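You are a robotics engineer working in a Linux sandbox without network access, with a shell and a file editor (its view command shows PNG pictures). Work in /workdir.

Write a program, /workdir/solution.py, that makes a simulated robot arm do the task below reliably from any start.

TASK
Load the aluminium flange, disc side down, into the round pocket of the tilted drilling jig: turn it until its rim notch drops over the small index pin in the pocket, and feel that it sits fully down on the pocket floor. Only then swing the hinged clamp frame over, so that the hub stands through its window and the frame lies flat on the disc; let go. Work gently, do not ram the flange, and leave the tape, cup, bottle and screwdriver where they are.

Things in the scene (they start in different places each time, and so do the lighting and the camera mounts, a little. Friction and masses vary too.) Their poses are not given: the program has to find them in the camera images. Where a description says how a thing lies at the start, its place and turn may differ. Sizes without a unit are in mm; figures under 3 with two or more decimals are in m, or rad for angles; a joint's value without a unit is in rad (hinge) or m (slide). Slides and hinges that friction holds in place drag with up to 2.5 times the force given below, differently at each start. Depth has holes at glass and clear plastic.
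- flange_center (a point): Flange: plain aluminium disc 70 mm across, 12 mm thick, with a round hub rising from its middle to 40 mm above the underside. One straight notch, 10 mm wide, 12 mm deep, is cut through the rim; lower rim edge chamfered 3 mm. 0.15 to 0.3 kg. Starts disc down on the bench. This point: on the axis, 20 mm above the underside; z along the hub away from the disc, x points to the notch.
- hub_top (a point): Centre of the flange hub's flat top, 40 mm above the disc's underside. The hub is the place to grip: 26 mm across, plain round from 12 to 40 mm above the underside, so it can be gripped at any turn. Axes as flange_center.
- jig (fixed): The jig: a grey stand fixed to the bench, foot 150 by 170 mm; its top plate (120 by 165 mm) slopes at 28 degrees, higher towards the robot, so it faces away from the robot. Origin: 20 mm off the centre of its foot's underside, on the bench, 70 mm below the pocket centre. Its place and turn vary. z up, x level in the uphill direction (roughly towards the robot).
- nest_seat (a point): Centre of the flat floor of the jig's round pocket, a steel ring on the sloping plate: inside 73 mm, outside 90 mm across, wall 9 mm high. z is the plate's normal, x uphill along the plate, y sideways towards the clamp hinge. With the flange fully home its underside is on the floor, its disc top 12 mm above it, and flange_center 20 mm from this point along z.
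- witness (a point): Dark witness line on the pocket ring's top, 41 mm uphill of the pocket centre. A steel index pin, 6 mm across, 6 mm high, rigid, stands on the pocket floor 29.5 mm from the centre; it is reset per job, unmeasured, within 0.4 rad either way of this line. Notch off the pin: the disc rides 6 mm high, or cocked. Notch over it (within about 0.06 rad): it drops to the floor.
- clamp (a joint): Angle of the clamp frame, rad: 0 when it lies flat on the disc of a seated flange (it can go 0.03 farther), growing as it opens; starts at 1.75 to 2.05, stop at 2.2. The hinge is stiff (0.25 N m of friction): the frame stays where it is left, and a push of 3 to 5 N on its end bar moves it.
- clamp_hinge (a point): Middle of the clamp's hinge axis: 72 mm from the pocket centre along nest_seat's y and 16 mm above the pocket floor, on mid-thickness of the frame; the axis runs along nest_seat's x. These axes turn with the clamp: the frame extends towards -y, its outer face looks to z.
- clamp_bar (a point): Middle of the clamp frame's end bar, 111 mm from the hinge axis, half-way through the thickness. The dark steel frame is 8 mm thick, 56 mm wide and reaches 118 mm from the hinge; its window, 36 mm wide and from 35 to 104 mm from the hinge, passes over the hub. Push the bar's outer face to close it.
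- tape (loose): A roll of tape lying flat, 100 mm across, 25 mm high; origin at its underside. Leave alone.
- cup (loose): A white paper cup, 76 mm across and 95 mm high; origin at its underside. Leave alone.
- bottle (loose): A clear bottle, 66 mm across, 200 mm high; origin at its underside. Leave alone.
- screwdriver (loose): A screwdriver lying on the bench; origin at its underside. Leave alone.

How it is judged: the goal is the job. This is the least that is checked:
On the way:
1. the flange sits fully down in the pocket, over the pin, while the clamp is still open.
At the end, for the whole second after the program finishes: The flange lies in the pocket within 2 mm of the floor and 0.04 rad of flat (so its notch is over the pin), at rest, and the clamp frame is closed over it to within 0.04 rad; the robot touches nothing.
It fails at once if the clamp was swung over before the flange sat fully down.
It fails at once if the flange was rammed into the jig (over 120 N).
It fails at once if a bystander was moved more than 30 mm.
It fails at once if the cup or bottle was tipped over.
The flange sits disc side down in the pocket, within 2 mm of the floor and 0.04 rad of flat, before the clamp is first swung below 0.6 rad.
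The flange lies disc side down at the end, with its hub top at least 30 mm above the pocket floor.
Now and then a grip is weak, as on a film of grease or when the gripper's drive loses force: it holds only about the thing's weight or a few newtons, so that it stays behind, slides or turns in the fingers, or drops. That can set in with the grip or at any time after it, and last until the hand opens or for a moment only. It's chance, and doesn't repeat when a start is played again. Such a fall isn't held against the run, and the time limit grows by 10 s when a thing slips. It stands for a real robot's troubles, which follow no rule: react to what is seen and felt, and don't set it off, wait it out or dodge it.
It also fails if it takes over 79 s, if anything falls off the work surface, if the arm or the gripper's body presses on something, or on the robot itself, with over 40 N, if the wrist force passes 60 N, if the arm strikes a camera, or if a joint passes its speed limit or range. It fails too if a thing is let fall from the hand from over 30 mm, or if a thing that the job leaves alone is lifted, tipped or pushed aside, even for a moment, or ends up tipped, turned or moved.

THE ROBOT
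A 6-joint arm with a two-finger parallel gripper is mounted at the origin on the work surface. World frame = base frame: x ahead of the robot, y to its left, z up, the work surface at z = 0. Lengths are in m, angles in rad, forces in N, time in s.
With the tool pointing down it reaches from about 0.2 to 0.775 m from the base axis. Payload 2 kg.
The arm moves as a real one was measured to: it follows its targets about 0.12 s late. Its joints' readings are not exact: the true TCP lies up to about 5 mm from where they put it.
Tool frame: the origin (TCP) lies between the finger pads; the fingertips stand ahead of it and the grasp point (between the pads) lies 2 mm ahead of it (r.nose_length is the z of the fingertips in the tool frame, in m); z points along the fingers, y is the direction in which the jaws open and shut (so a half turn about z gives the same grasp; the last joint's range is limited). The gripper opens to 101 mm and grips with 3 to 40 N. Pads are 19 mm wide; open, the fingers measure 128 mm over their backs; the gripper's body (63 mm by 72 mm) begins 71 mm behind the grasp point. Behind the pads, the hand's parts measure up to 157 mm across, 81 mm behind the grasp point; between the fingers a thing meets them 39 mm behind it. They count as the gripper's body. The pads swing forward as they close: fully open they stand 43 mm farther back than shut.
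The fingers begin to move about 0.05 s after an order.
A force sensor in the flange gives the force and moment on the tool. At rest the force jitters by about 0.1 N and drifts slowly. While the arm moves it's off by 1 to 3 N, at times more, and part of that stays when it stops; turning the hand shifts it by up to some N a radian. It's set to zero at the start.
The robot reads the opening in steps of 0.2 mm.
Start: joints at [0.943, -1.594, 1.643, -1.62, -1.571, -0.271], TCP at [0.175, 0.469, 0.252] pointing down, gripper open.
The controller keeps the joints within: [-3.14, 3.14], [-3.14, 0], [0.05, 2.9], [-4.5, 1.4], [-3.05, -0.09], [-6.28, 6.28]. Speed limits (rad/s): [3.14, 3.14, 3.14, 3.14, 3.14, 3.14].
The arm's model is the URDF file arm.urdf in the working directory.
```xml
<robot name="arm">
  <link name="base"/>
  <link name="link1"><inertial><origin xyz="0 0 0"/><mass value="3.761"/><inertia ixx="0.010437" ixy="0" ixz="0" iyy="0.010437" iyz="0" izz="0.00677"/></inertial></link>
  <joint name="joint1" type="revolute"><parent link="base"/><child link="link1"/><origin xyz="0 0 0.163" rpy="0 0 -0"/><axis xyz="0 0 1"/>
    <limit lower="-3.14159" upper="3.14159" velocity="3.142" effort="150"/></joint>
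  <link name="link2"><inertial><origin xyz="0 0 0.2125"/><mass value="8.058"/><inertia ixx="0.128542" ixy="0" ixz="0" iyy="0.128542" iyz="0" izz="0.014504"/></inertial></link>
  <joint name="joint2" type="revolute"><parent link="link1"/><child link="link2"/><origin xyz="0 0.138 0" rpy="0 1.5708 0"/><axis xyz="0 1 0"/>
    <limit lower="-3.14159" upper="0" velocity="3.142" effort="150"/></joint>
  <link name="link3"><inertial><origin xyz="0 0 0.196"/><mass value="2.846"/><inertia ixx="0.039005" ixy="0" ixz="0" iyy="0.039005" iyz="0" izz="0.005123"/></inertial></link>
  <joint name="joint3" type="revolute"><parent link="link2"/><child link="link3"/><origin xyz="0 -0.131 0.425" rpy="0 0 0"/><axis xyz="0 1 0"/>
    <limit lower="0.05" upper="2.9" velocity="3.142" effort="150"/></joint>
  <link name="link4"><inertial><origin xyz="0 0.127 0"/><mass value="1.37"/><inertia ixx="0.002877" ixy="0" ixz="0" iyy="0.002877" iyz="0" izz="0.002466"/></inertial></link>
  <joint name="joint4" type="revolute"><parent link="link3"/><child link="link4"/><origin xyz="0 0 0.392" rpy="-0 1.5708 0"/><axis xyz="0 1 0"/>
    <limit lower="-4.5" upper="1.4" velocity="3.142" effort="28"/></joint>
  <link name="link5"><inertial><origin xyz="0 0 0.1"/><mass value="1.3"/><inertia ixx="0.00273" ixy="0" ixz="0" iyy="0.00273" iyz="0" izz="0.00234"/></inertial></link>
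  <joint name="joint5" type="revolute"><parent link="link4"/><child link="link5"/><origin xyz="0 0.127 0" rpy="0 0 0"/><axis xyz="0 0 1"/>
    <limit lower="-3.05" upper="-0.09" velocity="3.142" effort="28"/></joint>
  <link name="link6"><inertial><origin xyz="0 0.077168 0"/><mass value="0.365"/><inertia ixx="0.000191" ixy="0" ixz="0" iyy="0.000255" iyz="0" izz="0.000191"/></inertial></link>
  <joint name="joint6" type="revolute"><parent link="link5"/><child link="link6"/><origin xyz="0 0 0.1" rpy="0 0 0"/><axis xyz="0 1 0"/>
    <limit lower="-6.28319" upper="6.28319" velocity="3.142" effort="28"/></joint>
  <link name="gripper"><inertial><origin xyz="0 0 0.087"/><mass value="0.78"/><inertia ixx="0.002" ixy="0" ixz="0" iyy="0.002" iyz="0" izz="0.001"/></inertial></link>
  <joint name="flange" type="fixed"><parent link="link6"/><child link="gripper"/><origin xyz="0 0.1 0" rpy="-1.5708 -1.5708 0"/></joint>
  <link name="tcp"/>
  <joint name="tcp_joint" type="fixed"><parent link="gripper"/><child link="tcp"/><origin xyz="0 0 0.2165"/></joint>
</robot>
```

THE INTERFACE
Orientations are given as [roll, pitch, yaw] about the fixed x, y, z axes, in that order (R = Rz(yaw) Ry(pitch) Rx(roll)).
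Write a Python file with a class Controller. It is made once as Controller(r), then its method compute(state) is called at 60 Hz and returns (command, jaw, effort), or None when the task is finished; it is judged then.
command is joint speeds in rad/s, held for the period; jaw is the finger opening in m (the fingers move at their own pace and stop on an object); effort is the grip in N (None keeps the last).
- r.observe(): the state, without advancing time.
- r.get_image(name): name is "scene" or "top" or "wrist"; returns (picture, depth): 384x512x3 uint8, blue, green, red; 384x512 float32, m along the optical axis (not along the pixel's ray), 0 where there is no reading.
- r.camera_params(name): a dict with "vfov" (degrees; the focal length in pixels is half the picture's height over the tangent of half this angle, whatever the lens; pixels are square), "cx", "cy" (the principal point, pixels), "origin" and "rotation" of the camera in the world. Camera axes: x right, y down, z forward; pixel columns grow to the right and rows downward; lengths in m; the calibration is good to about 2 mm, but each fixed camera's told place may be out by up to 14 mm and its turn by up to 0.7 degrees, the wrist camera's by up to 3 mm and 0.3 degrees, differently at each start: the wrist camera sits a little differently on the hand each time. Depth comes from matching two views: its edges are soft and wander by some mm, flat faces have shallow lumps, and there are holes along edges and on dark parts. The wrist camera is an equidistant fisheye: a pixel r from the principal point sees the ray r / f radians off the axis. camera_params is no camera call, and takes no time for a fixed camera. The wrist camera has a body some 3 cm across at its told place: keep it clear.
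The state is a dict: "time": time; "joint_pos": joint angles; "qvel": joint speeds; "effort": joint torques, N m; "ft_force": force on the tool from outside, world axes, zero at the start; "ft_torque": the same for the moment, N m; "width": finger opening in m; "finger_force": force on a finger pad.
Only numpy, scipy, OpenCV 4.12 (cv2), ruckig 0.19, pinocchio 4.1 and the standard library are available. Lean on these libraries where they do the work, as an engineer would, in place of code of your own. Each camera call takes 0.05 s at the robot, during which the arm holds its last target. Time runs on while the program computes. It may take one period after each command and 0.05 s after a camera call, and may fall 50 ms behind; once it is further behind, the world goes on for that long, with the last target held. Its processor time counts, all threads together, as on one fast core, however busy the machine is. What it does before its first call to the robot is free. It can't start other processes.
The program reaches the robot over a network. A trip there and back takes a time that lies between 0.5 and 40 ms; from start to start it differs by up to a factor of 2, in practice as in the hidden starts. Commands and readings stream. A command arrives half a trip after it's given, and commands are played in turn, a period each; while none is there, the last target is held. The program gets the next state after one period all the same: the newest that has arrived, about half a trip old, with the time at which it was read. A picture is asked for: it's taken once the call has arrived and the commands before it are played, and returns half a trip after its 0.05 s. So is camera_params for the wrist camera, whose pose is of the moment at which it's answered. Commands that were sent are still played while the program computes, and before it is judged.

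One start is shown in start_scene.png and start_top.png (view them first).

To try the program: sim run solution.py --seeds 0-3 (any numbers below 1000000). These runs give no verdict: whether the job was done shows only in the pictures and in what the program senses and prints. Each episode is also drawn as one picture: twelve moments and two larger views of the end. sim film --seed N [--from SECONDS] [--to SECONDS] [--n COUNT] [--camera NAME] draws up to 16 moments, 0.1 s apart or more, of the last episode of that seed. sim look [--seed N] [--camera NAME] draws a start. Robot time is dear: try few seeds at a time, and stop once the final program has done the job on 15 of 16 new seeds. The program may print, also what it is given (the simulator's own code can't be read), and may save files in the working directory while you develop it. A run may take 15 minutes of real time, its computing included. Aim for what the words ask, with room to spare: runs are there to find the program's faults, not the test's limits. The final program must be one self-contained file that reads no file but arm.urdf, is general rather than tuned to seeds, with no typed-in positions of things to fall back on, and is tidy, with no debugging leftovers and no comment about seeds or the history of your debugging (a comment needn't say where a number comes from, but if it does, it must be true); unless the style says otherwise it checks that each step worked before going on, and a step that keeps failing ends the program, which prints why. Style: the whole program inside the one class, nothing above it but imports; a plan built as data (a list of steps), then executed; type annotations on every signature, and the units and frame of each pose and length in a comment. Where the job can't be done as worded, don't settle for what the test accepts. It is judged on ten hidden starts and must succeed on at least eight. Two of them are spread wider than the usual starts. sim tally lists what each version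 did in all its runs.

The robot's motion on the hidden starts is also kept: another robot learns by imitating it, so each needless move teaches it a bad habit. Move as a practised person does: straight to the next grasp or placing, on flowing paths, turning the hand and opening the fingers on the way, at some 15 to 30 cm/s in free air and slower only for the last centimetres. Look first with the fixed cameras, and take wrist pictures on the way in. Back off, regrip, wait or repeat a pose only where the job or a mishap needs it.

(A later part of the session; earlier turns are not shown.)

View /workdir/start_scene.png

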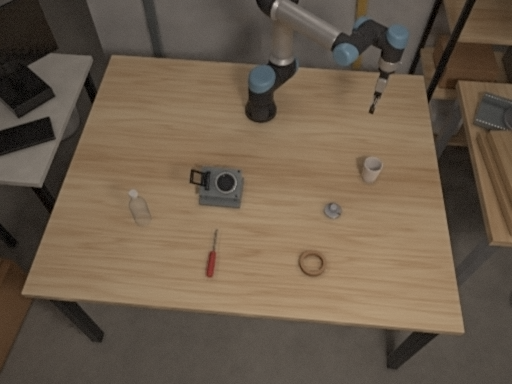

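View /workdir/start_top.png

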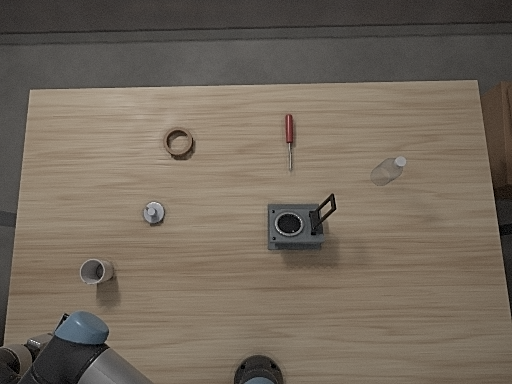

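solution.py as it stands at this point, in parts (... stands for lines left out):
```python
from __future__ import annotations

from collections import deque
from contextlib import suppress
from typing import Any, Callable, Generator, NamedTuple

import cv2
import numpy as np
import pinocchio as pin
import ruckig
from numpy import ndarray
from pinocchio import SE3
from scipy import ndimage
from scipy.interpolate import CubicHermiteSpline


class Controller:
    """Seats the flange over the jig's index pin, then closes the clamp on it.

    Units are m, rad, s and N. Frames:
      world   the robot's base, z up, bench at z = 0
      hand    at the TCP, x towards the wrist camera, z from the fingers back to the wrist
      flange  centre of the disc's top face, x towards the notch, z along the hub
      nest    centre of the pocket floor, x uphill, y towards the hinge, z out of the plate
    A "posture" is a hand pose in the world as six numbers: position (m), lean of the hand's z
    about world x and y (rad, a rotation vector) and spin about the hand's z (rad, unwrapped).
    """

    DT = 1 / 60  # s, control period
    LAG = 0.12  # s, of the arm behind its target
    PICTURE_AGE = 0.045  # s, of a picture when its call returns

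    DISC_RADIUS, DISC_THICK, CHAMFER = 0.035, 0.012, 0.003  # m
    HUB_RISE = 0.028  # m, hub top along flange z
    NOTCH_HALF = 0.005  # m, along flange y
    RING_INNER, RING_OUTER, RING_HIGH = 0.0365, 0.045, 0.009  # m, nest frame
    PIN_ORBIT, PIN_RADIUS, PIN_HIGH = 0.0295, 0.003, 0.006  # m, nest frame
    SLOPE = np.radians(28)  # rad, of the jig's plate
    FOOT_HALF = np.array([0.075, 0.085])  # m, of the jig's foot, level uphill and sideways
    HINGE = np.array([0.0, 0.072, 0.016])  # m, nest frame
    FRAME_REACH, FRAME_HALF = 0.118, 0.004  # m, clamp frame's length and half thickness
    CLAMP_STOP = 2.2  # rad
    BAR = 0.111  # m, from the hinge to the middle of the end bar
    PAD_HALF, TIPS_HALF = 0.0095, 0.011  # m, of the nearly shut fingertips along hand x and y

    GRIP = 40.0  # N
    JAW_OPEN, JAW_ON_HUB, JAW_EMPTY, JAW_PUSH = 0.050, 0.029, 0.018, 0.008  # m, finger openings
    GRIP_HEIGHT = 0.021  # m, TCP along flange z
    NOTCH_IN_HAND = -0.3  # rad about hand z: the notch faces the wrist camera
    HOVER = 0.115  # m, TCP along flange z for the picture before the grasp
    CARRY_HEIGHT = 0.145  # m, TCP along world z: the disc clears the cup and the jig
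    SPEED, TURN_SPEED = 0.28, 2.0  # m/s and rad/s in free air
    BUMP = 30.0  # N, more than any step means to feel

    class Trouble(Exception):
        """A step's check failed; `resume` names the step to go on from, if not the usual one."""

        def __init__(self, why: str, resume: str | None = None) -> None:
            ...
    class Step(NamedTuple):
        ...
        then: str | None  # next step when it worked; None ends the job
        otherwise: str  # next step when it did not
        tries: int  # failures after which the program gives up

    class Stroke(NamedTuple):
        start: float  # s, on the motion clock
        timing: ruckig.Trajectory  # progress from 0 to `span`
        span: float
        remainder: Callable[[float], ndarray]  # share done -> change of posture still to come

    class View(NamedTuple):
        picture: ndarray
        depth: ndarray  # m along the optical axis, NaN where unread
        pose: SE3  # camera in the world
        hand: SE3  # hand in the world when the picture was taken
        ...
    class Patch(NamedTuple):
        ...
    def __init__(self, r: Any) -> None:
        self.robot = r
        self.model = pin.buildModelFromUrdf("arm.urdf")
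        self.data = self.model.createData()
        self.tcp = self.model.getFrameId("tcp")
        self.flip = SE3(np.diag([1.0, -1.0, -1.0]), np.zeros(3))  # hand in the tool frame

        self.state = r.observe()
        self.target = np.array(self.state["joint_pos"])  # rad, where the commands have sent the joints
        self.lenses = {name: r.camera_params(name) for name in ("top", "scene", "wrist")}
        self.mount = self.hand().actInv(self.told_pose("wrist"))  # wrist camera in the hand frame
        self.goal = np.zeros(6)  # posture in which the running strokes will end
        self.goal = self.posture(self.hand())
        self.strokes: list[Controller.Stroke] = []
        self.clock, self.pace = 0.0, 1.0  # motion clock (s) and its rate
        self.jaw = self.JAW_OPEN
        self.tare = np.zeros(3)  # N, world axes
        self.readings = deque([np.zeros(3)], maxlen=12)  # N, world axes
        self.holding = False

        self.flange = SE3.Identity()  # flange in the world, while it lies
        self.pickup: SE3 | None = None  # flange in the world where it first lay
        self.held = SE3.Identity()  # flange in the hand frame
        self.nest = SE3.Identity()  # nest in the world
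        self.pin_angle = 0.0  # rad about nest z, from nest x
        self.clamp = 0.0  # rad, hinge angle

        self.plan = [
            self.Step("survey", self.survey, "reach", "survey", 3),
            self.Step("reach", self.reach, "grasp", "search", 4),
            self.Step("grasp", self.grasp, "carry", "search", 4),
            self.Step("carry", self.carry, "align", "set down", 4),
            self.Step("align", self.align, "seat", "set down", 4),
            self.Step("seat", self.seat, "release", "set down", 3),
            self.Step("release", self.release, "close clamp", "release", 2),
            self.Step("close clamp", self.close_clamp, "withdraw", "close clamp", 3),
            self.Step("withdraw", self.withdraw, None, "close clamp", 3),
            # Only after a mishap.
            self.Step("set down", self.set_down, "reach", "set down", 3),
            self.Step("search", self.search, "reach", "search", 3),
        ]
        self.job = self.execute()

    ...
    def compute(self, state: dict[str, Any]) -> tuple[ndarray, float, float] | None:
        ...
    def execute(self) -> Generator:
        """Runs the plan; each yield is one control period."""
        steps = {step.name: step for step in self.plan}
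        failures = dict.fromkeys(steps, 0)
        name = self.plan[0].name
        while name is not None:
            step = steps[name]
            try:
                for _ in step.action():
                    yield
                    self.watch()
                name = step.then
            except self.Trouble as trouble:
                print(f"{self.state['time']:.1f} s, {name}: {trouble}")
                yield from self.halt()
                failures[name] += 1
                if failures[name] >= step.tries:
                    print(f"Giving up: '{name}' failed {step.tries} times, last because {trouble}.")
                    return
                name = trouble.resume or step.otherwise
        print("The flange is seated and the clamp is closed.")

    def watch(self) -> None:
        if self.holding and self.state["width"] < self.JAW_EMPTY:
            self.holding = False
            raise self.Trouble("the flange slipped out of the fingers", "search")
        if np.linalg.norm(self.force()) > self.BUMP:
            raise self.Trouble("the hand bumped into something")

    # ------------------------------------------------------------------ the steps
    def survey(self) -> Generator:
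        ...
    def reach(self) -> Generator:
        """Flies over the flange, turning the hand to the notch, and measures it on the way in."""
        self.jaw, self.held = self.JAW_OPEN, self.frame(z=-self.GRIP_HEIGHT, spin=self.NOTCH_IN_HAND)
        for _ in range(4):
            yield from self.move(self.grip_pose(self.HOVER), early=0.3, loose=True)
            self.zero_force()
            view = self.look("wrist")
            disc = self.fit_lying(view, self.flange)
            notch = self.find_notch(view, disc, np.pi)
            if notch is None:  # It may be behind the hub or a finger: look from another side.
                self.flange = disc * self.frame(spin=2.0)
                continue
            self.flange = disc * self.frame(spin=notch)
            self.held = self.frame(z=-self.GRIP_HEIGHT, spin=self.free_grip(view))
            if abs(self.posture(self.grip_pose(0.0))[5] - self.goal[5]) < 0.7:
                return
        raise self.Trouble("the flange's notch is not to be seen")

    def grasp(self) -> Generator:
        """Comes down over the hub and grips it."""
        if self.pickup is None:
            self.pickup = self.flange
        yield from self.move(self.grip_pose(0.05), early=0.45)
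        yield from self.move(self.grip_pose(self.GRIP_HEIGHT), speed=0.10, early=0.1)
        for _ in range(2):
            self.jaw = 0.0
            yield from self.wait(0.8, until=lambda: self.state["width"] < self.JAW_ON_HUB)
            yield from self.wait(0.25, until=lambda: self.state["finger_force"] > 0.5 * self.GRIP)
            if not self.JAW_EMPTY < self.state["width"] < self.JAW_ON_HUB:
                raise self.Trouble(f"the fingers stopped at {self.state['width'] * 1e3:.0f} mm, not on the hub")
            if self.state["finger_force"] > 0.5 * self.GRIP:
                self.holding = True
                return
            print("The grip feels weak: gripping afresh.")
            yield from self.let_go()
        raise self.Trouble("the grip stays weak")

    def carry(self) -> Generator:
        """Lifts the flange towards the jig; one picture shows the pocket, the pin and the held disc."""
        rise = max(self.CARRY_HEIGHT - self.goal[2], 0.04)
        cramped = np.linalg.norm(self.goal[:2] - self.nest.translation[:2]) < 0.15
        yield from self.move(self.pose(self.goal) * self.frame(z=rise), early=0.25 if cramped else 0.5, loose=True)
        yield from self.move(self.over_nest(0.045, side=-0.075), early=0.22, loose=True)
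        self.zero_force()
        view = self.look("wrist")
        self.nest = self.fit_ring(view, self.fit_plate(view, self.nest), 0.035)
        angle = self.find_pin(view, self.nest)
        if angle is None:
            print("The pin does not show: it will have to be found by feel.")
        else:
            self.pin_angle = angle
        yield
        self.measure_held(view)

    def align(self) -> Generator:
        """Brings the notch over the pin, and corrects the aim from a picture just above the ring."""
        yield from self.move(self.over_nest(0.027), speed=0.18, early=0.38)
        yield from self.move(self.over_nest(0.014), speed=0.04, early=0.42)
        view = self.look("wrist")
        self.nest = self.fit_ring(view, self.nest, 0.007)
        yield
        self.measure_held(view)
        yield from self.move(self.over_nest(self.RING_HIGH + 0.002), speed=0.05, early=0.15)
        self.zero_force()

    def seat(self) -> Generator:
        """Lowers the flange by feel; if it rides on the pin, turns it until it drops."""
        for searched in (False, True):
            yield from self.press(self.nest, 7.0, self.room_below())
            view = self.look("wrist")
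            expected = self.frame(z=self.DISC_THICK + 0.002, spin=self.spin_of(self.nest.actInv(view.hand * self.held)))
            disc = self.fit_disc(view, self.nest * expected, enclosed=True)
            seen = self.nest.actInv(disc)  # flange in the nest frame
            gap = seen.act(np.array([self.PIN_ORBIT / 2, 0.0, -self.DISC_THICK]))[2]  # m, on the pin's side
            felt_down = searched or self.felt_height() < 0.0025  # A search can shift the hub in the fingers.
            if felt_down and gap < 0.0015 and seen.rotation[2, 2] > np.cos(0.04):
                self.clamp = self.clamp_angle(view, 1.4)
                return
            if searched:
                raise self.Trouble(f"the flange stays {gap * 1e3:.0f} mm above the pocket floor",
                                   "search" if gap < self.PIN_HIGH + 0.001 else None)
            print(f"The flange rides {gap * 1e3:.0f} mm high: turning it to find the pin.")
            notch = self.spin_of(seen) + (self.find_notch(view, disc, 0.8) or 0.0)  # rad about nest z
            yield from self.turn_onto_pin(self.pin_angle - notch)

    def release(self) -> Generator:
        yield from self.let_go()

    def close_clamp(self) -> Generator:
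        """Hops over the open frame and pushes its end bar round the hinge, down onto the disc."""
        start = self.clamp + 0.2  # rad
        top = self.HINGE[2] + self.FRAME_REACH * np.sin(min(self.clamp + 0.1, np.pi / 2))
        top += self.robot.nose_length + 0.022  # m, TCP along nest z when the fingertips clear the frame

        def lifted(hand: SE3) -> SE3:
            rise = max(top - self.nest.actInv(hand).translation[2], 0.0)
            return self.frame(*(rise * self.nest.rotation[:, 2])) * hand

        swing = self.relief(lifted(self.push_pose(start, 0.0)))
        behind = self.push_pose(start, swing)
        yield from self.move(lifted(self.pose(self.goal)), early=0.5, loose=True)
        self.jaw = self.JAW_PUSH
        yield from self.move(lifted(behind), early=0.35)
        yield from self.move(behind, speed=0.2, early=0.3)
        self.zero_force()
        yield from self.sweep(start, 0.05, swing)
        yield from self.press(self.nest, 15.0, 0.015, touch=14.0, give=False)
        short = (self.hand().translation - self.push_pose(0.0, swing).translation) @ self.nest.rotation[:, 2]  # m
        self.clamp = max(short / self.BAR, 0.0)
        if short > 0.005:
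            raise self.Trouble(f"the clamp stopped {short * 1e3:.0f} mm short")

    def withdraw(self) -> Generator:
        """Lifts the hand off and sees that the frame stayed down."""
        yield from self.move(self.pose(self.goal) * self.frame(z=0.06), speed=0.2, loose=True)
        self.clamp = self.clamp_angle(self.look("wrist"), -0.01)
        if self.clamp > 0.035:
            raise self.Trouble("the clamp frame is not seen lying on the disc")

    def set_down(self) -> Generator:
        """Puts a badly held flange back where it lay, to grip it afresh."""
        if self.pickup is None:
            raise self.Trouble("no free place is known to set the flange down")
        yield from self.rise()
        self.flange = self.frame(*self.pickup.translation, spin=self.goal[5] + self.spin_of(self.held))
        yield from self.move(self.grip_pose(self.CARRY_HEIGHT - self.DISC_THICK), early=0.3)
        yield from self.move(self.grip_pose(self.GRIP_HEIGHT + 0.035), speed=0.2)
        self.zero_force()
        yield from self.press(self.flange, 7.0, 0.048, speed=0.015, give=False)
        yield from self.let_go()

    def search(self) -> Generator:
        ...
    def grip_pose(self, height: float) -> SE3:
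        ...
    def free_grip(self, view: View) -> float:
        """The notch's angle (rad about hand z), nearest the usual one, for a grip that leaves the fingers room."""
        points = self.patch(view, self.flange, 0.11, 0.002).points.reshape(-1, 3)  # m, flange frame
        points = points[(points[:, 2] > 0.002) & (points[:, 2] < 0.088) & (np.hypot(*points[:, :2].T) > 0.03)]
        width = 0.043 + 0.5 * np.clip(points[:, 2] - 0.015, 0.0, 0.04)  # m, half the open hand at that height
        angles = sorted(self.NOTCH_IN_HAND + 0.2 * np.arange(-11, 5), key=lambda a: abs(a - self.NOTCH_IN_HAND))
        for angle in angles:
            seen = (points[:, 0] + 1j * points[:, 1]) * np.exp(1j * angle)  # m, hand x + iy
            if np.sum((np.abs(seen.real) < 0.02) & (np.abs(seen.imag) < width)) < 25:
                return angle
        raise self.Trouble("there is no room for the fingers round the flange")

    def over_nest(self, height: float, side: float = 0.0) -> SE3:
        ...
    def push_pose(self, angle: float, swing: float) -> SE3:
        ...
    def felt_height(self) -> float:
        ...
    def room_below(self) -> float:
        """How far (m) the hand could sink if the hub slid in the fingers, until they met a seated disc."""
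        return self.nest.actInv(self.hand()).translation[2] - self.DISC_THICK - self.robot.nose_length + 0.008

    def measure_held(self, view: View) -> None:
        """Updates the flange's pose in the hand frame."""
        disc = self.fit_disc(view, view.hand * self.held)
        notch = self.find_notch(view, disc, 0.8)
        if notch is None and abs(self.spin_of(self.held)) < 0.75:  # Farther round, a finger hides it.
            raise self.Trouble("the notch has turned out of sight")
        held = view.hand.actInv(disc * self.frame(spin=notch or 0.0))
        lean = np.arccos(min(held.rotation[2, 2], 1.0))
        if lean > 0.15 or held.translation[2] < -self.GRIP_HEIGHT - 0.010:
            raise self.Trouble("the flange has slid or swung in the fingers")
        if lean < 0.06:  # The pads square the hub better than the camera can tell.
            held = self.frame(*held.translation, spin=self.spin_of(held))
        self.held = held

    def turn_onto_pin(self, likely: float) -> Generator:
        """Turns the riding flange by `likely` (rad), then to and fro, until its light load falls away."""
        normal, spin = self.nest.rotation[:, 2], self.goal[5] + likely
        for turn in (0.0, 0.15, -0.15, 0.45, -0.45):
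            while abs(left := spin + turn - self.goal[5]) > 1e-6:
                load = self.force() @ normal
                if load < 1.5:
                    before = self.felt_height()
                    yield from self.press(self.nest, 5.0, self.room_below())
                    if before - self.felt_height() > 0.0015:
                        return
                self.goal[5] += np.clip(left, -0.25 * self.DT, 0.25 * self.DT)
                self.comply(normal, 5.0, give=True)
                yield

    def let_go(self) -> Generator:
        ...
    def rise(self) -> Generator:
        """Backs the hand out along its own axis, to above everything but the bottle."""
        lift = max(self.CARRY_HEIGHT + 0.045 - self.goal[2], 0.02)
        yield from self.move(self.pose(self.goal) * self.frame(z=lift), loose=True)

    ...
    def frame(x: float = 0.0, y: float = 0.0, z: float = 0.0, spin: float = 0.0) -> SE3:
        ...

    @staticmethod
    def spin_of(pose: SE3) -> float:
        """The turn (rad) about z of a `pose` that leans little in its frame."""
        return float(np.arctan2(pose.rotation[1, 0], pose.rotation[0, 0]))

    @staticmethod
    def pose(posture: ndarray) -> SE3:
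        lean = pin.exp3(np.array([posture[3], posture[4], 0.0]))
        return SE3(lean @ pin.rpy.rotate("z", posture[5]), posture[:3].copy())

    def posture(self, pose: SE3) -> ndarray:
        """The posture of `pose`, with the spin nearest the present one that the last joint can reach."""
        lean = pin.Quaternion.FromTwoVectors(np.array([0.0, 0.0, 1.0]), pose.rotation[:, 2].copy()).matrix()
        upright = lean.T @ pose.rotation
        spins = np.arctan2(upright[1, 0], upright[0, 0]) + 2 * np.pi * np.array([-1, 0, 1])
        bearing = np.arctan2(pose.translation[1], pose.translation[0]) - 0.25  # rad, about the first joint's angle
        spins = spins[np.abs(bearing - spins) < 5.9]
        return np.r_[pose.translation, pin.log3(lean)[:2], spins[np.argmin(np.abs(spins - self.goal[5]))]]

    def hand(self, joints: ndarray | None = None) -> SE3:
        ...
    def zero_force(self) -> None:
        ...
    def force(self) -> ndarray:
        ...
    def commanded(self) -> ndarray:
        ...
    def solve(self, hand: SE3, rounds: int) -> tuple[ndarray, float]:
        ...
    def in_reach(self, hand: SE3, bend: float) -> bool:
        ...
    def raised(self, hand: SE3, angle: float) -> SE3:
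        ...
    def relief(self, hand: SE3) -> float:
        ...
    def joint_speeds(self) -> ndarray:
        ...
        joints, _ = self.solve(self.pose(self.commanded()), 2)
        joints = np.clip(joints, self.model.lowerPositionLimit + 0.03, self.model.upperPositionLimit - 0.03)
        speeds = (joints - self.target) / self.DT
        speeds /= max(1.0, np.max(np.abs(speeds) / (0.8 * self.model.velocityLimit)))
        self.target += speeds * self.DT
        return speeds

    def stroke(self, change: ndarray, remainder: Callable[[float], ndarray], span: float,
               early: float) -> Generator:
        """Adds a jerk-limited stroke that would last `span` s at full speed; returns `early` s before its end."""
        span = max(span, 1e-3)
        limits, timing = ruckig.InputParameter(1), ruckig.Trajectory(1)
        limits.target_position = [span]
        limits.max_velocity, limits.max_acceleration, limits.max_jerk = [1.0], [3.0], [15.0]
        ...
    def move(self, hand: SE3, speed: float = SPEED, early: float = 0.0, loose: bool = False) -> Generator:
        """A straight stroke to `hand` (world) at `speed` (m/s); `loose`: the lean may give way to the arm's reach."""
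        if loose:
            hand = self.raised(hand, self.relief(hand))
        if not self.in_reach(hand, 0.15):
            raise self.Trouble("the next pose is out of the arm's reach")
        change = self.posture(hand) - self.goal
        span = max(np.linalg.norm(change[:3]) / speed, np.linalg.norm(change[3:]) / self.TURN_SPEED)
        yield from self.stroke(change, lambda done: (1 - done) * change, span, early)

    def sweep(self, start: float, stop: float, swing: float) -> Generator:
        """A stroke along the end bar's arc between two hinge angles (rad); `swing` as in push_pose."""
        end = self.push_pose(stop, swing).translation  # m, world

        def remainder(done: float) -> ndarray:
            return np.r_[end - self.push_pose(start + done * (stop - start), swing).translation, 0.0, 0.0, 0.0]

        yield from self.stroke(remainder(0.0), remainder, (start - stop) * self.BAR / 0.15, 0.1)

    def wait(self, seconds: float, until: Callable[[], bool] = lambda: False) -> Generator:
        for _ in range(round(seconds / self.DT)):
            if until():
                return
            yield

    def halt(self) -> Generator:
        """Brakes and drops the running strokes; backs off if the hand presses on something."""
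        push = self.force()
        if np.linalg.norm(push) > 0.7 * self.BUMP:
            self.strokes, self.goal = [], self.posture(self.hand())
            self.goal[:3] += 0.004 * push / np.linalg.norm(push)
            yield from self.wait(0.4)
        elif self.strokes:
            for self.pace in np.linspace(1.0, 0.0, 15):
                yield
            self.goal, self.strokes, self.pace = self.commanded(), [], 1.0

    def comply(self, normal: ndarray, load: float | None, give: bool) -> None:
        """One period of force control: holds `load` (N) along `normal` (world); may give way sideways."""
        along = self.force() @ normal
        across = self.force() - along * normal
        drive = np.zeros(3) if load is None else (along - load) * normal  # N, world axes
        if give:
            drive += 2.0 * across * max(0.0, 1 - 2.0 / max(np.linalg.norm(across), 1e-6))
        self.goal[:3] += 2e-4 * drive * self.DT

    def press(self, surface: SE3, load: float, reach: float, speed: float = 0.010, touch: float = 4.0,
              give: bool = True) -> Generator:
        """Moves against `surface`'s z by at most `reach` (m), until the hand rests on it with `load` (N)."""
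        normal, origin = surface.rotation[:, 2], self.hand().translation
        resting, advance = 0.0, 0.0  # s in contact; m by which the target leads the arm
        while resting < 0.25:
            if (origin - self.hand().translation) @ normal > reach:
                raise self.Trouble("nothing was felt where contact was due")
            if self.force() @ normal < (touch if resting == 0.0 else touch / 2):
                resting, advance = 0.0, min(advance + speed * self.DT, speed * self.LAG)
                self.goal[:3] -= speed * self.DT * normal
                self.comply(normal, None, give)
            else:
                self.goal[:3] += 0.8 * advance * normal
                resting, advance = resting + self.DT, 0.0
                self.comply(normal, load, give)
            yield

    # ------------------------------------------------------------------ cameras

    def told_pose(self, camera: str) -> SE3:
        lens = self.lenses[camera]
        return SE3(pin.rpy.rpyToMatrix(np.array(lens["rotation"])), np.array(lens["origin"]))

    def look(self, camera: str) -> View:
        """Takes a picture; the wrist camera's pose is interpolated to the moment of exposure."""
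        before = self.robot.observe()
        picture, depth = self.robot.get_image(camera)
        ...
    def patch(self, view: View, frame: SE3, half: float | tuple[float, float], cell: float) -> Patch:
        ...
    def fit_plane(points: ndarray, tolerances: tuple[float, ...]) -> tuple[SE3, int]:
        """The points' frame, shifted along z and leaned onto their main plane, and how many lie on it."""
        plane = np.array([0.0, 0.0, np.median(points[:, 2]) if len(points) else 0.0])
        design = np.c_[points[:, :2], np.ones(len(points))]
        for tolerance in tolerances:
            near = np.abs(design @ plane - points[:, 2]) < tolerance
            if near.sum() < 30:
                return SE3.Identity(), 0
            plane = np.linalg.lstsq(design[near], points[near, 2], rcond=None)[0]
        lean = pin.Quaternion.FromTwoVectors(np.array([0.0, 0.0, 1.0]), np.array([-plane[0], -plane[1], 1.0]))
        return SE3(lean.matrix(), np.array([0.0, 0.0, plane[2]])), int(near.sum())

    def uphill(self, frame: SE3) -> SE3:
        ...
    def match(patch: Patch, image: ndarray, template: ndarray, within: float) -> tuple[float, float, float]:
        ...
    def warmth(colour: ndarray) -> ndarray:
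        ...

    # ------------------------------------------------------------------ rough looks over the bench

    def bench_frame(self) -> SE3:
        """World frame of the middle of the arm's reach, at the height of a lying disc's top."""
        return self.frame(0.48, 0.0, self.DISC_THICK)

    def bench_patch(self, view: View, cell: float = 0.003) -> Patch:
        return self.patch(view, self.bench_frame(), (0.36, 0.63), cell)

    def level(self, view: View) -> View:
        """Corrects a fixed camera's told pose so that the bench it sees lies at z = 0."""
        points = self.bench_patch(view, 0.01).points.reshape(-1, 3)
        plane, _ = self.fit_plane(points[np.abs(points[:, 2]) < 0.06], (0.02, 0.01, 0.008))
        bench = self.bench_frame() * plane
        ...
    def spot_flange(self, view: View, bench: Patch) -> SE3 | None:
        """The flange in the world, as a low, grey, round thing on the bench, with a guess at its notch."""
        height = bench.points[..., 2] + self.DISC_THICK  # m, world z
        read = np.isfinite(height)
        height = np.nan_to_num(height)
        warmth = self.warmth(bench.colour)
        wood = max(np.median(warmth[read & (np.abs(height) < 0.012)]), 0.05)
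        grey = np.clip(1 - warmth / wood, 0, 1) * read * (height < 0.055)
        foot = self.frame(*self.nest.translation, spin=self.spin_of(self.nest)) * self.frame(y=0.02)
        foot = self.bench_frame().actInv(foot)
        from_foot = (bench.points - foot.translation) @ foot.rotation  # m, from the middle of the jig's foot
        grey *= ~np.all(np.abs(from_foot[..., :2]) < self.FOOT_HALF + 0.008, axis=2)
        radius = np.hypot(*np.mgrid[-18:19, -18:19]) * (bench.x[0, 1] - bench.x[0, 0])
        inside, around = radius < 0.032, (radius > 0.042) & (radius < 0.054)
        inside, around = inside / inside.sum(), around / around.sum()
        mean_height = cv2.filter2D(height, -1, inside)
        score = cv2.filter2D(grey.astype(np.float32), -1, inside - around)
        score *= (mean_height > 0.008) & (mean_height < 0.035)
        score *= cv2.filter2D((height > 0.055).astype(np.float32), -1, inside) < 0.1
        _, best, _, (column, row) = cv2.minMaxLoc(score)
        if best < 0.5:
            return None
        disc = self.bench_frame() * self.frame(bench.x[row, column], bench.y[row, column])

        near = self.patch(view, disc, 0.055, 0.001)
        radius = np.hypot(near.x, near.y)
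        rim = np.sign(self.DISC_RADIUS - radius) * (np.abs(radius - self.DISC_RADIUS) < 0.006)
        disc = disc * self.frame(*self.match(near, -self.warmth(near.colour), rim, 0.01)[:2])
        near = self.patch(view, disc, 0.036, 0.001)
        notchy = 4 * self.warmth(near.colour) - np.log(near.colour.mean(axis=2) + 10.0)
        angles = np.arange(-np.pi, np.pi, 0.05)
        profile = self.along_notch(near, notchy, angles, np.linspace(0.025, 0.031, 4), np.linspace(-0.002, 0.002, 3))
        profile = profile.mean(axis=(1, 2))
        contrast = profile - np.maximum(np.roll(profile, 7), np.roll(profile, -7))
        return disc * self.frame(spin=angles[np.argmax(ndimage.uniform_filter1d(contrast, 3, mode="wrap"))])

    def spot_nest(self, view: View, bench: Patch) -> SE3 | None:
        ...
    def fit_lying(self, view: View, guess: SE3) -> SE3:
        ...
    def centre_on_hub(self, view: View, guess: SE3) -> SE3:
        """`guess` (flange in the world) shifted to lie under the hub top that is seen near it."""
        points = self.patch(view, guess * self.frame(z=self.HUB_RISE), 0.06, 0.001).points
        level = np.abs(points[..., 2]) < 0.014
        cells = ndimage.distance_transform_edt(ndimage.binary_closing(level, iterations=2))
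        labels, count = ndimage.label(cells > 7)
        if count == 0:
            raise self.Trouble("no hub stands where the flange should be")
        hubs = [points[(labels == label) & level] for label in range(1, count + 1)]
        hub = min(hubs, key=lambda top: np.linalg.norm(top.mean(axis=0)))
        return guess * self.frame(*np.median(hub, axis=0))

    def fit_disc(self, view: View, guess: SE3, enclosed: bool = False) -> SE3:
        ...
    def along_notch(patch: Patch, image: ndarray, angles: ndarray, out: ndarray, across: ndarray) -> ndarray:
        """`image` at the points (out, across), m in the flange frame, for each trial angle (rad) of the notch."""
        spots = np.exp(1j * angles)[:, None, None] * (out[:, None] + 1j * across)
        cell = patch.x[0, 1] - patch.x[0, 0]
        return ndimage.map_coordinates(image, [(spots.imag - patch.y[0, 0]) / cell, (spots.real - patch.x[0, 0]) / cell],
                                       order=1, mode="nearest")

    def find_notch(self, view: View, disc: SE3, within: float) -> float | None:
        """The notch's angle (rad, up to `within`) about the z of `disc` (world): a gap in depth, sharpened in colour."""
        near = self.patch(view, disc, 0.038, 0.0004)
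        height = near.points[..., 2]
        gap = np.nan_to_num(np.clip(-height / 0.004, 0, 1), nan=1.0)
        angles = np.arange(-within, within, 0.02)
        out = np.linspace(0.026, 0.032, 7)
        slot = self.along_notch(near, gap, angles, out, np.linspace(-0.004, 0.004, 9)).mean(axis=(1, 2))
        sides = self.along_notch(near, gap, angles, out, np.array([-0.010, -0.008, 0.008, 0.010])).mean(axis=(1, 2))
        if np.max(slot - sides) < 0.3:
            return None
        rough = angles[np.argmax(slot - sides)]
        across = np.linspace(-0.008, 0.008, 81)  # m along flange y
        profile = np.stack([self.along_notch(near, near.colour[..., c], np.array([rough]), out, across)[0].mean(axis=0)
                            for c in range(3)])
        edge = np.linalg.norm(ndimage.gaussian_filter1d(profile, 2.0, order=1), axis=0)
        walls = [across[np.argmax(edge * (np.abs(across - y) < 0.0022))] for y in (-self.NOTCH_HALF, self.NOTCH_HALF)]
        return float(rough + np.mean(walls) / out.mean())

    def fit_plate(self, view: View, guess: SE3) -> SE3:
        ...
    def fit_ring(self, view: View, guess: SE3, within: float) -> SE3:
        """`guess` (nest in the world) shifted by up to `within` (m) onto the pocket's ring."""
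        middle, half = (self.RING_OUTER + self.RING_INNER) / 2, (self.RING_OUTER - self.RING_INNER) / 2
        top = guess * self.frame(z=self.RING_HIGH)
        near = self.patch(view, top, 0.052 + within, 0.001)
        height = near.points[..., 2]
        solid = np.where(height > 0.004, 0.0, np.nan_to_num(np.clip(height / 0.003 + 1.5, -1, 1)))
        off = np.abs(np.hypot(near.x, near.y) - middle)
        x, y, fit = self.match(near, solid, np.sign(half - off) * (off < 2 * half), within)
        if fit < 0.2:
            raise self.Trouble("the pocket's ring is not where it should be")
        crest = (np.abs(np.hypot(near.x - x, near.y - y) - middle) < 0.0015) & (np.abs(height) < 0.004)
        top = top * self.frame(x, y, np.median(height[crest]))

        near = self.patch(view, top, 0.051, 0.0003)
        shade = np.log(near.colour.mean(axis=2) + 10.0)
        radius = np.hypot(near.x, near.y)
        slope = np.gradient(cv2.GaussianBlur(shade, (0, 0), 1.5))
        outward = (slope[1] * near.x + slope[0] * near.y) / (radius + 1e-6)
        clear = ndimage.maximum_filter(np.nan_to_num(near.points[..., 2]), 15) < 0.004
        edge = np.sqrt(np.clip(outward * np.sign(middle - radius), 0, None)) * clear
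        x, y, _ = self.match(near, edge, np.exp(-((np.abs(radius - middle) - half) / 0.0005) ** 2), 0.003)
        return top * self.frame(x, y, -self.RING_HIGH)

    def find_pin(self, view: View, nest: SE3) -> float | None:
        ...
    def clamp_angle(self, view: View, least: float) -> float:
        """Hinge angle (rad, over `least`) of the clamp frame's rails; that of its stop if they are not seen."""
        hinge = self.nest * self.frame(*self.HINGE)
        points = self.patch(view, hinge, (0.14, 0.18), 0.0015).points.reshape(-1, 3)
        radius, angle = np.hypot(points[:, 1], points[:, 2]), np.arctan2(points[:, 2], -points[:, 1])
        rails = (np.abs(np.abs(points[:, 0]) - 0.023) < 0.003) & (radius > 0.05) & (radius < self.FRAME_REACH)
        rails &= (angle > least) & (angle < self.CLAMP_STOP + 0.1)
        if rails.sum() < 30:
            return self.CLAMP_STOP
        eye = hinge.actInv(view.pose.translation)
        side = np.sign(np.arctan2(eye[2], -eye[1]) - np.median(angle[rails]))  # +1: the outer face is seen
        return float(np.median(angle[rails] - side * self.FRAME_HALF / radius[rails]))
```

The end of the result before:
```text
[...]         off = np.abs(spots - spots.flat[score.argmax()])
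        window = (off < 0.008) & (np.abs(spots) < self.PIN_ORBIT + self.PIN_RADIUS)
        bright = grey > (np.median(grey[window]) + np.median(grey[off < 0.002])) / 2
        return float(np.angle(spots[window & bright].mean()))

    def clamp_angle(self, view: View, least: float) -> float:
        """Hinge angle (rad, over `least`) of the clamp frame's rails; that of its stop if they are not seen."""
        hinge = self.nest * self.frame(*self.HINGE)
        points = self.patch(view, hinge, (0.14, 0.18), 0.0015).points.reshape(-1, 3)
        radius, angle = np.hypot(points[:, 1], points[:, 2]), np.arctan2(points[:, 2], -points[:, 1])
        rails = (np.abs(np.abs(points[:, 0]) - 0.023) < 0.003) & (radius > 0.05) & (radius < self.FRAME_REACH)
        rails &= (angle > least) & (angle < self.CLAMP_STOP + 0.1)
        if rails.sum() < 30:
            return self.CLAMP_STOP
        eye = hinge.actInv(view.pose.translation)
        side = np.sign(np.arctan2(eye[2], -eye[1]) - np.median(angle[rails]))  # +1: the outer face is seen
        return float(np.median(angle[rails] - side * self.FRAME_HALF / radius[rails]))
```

```bash
cd /workdir; python3 - <<'E'
s=open('solution.py').read()
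def rep(a,b):
    global s
    assert s.count(a)>=1,a
    s=s.replace(a,b)
def cut(a,b,new):
    global s
    i=s.index(a);j=s.index(b,i) if b else len(s);s=s[:i]+new+s[j:]
rep("Callable, Generator, NamedTuple","Callable, Iterator, NamedTuple")
rep("Generator","Iterator[None]")
rep('''    Units are m, rad, s and N. Frames:''','''    Every length is in m, angle in rad, time in s and force in N. Frames:''')
rep('''(rad, unwrapped).
''','''(rad, unwrapped).
    Steps and motions are generators: each yield is one control period.
''')
rep('"""Runs the plan; each yield is one control period."""','"""Runs the plan, and gives up on a step that keeps failing."""')
rep("DISC_RADIUS, DISC_THICK, CHAMFER = 0.035, 0.012, 0.003  # m","DISC_RADIUS, DISC_THICK, CHAMFER = 0.035, 0.012, 0.003  # m, flange frame")
cut("    HOVER = 0.115","    SPEED, TURN_SPEED",'''    HOVER, OVER_HUB = 0.125, 0.05  # m, TCP along flange z: for the picture, and when lined up
    CARRY_HEIGHT = 0.145  # m, TCP along world z: the disc clears the cup and the jig
    LOOK_SIDE, LOOK_HEIGHT = -0.075, 0.045  # m, disc's underside along nest y and z: the pocket is in view
    LINED_UP, LAST_LOOK, ENTRY = 0.027, 0.014, 0.011  # m, disc's underside along nest z on the way in
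    WITHDRAWN = 0.06  # m along hand z, off the closed clamp
    SEAT_LOAD, TURN_LOAD, CLAMP_LOAD = 7.0, 5.0, 15.0  # N along nest z
''')
rep("        span: float\n","        span: float  # s at full speed\n")
rep("self.jaw = self.JAW_OPEN\n        self.tare","self.jaw = self.JAW_OPEN  # m\n        self.tare")
rep('self.Step("release", self.release,','self.Step("release", self.let_go,')
cut("    def release(","    def close_clamp","")
rep('''    def watch(self) -> None:
''','''    def watch(self) -> None:
        """The checks that hold in every period of every step."""
''')
rep('''early=0.3, loose=True)
            self.zero_force()
''','''early=0.3, loose=True)
            for _ in self.periods(0.4):
                if self.hand().actInv(self.flange.translation)[0] > -0.008:  # m, hand x: clear of the fingers
                    break
                yield
            self.zero_force()
''')
rep("self.grip_pose(0.05)","self.grip_pose(self.OVER_HUB)")
cut("            yield from self.wait(0.8, until","            if not self.JAW_EMPTY",'''            for _ in self.periods(0.6):
                if self.state["finger_force"] > 0.5 * self.GRIP:
                    break
                yield
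''')
rep("self.goal[2], 0.04)\n","self.goal[2], 0.04)  # m along hand z\n")
rep("self.nest.translation[:2]) < 0.15\n","self.nest.translation[:2]) < 0.15  # m, world: by the jig\n")
rep("self.over_nest(0.045, side=-0.075)","self.over_nest(self.LOOK_HEIGHT, self.LOOK_SIDE)")
rep("self.over_nest(0.027)","self.over_nest(self.LINED_UP)")
rep("self.over_nest(0.014)","self.over_nest(self.LAST_LOOK)")
rep("self.over_nest(self.RING_HIGH + 0.002)","self.over_nest(self.ENTRY)")
cut("    def seat(","            if searched:",'''    def seat(self) -> Iterator[None]:
        """Lowers the flange until it feels a firm stop; if that is the pin's top, turns it until it drops.

        A picture tells how high the disc stopped: the hub may have slid in the fingers unfelt.
        """
        for searched in (False, True):
            yield from self.press(self.nest, self.SEAT_LOAD, self.room_below())
            view = self.look("wrist")
            spin = self.spin_of(self.nest.actInv(view.hand * self.held))  # rad about nest z
            disc = self.fit_disc(view, self.nest * self.frame(z=self.DISC_THICK + 0.002, spin=spin), enclosed=True)
            seen = self.nest.actInv(disc)  # flange in the nest frame
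            gap = seen.act(np.array([self.PIN_ORBIT / 2, 0.0, -self.DISC_THICK]))[2]  # m, nest z, on the pin's side
            if gap < 0.0015 and seen.rotation[2, 2] > np.cos(0.04):
                self.clamp = self.clamp_angle(view, 1.4)
                print(f"Seated: felt {self.felt_height() * 1e3:.1f} mm and seen {gap * 1e3:.1f} mm above the floor.")
                return
''')
rep("start = self.clamp + 0.2  # rad","start = self.clamp + 0.16  # rad, hinge angle at which the fingers come down")
rep('''        def lifted(hand: SE3) -> SE3:
''','''        def lifted(hand: SE3) -> SE3:
            """`hand` (world) moved up the nest's z to `top`."""
''')
rep("start, 0.0)))\n        behind = self.push_pose(start, swing)\n","start, 0.0)))  # rad\n        behind = self.push_pose(start, swing)  # hand in the world\n")
rep('''        yield from self.press(self.nest, 15.0, 0.015, touch=14.0, give=False)
        short = (self.hand().translation - self.push_pose(0.0, swing).translation) @ self.nest.rotation[:, 2]  # m
''','''        yield from self.press(self.nest, self.CLAMP_LOAD, 0.015, touch=self.CLAMP_LOAD - 1.0, give=False)
        shut = self.push_pose(0.0, swing)  # hand in the world
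        short = (self.hand().translation - shut.translation) @ self.nest.rotation[:, 2]  # m along nest z
''')
rep("self.frame(z=0.06), speed=0.2","self.frame(z=self.WITHDRAWN), speed=0.2")
rep('''        if self.pickup is None:
            raise self.Trouble("no free place is known to set the flange down")
''','')
rep('''        yield from self.move(self.grip_pose(self.GRIP_HEIGHT + 0.035), speed=0.2)
        self.zero_force()
        yield from self.press(self.flange, 7.0, 0.048, speed=0.015, give=False)
''','''        sag = 0.035  # m along world z, the most that the flange may hang too low
        yield from self.move(self.grip_pose(self.GRIP_HEIGHT + sag), speed=0.2)
        self.zero_force()
        yield from self.press(self.flange, self.SEAT_LOAD, sag + 0.013, speed=0.015, give=False)
''')
rep('''        angles = sorted(self.NOTCH_IN_HAND + 0.2 * np.arange(-11, 5), key=lambda a: abs(a - self.NOTCH_IN_HAND))
        for angle in angles:
''','''        for step in sorted(range(-11, 5), key=abs):
            angle = self.NOTCH_IN_HAND + 0.2 * step
''')
rep("How far (m) the hand could sink","How far (m, nest z) the hand could sink")
rep("        disc = self.fit_disc(view, view.hand * self.held)\n        notch","        disc = self.fit_disc(view, view.hand * self.held)  # flange in the world\n        notch")
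cut("    def turn_onto_pin","    def rise(",'''    def turn_onto_pin(self, likely: float) -> Iterator[None]:
        """Turns the riding flange by `likely` (rad), then to and fro, until it drops or catches on the pin."""
        normal, spin = self.nest.rotation[:, 2], self.goal[5] + likely
        untwisted = self.state["ft_torque"] @ normal  # N m about nest z
        for turn in (0.0, 0.15, -0.15, 0.45, -0.45):
            while abs(left := spin + turn - self.goal[5]) > 1e-6:
                if abs(self.state["ft_torque"] @ normal - untwisted) > 0.4:
                    return
                if self.force() @ normal < 0.3 * self.TURN_LOAD:
                    before = self.felt_height()
                    yield from self.press(self.nest, self.TURN_LOAD, self.room_below())
                    if before - self.felt_height() > self.PIN_HIGH / 4:
                        return
                self.goal[5] += np.clip(left, -0.25 * self.DT, 0.25 * self.DT)
                self.comply(normal, self.TURN_LOAD, give=True)
                yield

    def let_go(self) -> Iterator[None]:
        """Opens the fingers, and returns as soon as they are clear of the hub."""
        self.holding, self.jaw = False, self.JAW_OPEN
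        for _ in self.periods(1.5):
            if self.state["width"] > self.JAW_CLEAR:
                return
            yield
        raise self.Trouble("the fingers do not open")

''')
rep("    JAW_OPEN, JAW_ON_HUB, JAW_EMPTY, JAW_PUSH = 0.050, 0.029, 0.018, 0.008  # m, finger openings","    JAW_OPEN, JAW_PUSH = 0.050, 0.008  # m, finger openings ordered\n    JAW_EMPTY, JAW_ON_HUB, JAW_CLEAR = 0.018, 0.029, 0.036  # m, bounds on the opening read")
rep("self.goal[2], 0.02)\n","self.goal[2], 0.02)  # m along hand z\n")
rep('''    def pose(posture: ndarray) -> SE3:
''','''    def pose(posture: ndarray) -> SE3:
        """Hand in the world for a `posture`."""
''')
rep("The posture of `pose`, with","The posture of `pose` (world), with")
rep('''        yield from self.stroke(change, lambda done: (1 - done) * change, span, early)
''','''
        def remainder(done: float) -> ndarray:
            return (1 - done) * change

        yield from self.stroke(change, remainder, span, early)
''')
cut("    def wait(","    def halt(",'''    def periods(self, seconds: float) -> range:
        return range(round(seconds / self.DT))

''')
rep('''            self.goal[:3] += 0.004 * push / np.linalg.norm(push)
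            yield from self.wait(0.4)
        elif self.strokes:
            for self.pace in np.linspace(1.0, 0.0, 15):
                yield
''','''            self.goal[:3] += 0.004 * push / np.linalg.norm(push)  # m, world
            for _ in self.periods(0.4):
                yield
        elif self.strokes:
            while self.pace > 0.0:
                self.pace = max(self.pace - self.DT / 0.25, 0.0)
                yield
''')
rep("        push = self.force()\n","        push = self.force()  # N, world axes\n")
rep("self.goal[:3] += 2e-4 * drive * self.DT","self.goal[:3] += 2e-4 * drive * self.DT  # 0.2 mm/s per N")
rep('''"""Moves against `surface`'s z by at most `reach` (m), until the hand rests on it with `load` (N)."""''','''"""Moves down the z of `surface` (world) until the hand rests on something with `load` (N).

        It goes at most `reach` (m) at `speed` (m/s), and takes a force of `touch` (N) for contact.
        """''')
rep('''    def told_pose(self, camera: str) -> SE3:
''','''    def told_pose(self, camera: str) -> SE3:
        """The camera in the world, as told at the start."""
''')
rep('''"""The points' frame, shifted along z and leaned onto their main plane, and how many lie on it."""''','''"""The frame of `points` (m), shifted along z and leaned onto their main plane, and how many lie on it."""''')
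rep('''cell: float = 0.003) -> Patch:
''','''cell: float = 0.003) -> Patch:
        """All of the bench that the arm can reach, in cells of `cell` m."""
''')
rep('''        hub = min(hubs, key=lambda top: np.linalg.norm(top.mean(axis=0)))
        return guess * self.frame(*np.median(hub, axis=0))
''','''        return guess * self.frame(*min((np.median(hub, axis=0) for hub in hubs), key=np.linalg.norm))
''')
rep('''        return ndimage.map_coordinates(image, [(spots.imag - patch.y[0, 0]) / cell, (spots.real - patch.x[0, 0]) / cell],
                                       order=1, mode="nearest")
''','''        rows, columns = (spots.imag - patch.y[0, 0]) / cell, (spots.real - patch.x[0, 0]) / cell
        return ndimage.map_coordinates(image, [rows, columns], order=1, mode="nearest")
''')
rep("a gap in depth, sharpened in colour.","a gap in depth, refined in colour.")
rep("        out = np.linspace(0.026, 0.032, 7)\n","        out = np.linspace(0.026, 0.032, 7)  # m along flange x\n")
rep('''        top = guess * self.frame(z=self.RING_HIGH)
''','''        top = guess * self.frame(z=self.RING_HIGH)  # centre of the ring's top in the world
''')
rep('''
        near = self.patch(view, top, 0.051''','''
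        # Depth edges are soft: the ring's two edges in the picture settle the centre.
        near = self.patch(view, top, 0.051''')
rep('''bench.y[row, column])

''','''bench.y[row, column])

        # Centre it on its rim; the notch is then a narrow spot that is darker and warmer than its sides.
''')
rep('''        hinge = self.nest * self.frame(*self.HINGE)
        points = self.patch(view, hinge, (0.14, 0.18), 0.0015).points.reshape(-1, 3)
''','''        hinge = self.nest * self.frame(*self.HINGE)  # in the world, with the nest's axes
        points = self.patch(view, hinge, (0.14, 0.18), 0.0015).points.reshape(-1, 3)  # m, from the hinge
''')
open('solution.py','w').write(s)
E
grep -n "lambda\|dbg\|seed" solution.py; awk 'length>120' solution.py; python3 -m pyflakes solution.py 2>&1 | head; sim run solution.py --seeds 100-107
```

```text
seed 100: ran (15.57 s)
  peaks (forces smoothed over 0.04 s; joint_speed as a share of its limit): {'wrist_N': 16.03, 'joint_speed': 0.7}
  printed:
    Seated: felt -0.0 mm and seen 0.0 mm above the floor.
    The flange is seated and the clamp is closed.
seed 101: ran (14.96 s)
  peaks (forces smoothed over 0.04 s; joint_speed as a share of its limit): {'wrist_N': 16.69, 'joint_speed': 0.66}
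  printed:
    Seated: felt 0.3 mm and seen 0.4 mm above the floor.
    The flange is seated and the clamp is closed.
seed 102: ran (14.88 s)
  peaks (forces smoothed over 0.04 s; joint_speed as a share of its limit): {'wrist_N': 17.07, 'joint_speed': 0.63}
  printed:
    Seated: felt 0.3 mm and seen 0.3 mm above the floor.
    The flange is seated and the clamp is closed.
seed 103: ran (15.4 s)
  peaks (forces smoothed over 0.04 s; joint_speed as a share of its limit): {'wrist_N': 17.33, 'joint_speed': 0.72}
  printed:
    Seated: felt 0.1 mm and seen 0.1 mm above the floor.
    The flange is seated and the clamp is closed.
seed 104: ran (15.58 s)
  peaks (forces smoothed over 0.04 s; joint_speed as a share of its limit): {'wrist_N': 16.53, 'joint_speed': 0.71}
  printed:
    Seated: felt 0.2 mm and seen 0.3 mm above the floor.
    The flange is seated and the clamp is closed.
seed 105: ran (14.99 s)
  peaks (forces smoothed over 0.04 s; joint_speed as a share of its limit): {'wrist_N': 16.77, 'joint_speed': 0.7}
  printed:
    Seated: felt 0.4 mm and seen 0.3 mm above the floor.
    The flange is seated and the clamp is closed.
seed 106: ran (15.61 s)
  peaks (forces smoothed over 0.04 s; joint_speed as a share of its limit): {'wrist_N': 16.67, 'joint_speed': 0.7}
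  printed:
    Seated: felt 0.2 mm and seen 0.2 mm above the floor.
    The flange is seated and the clamp is closed.
seed 107: ran (16.08 s)
  peaks (forces smoothed over 0.04 s; joint_speed as a share of its limit): {'wrist_N': 17.62, 'joint_speed': 0.7}
  printed:
    Seated: felt 0.4 mm and seen 0.1 mm above the floor.
    The flange is seated and the clamp is closed.
seed 100 drawn, picture: /workdir/pics/film_38_100.png
seed 101 drawn, picture: /workdir/pics/film_38_101.png
seed 102 drawn, picture: /workdir/pics/film_38_102.png
seed 103 drawn, picture: /workdir/pics/film_38_103.png
seed 104 drawn, picture: /workdir/pics/film_38_104.png
seed 105 drawn, picture: /workdir/pics/film_38_105.png
seed 106 drawn, picture: /workdir/pics/film_38_106.png
seed 107 drawn, picture: /workdir/pics/film_38_107.png
8 run
```

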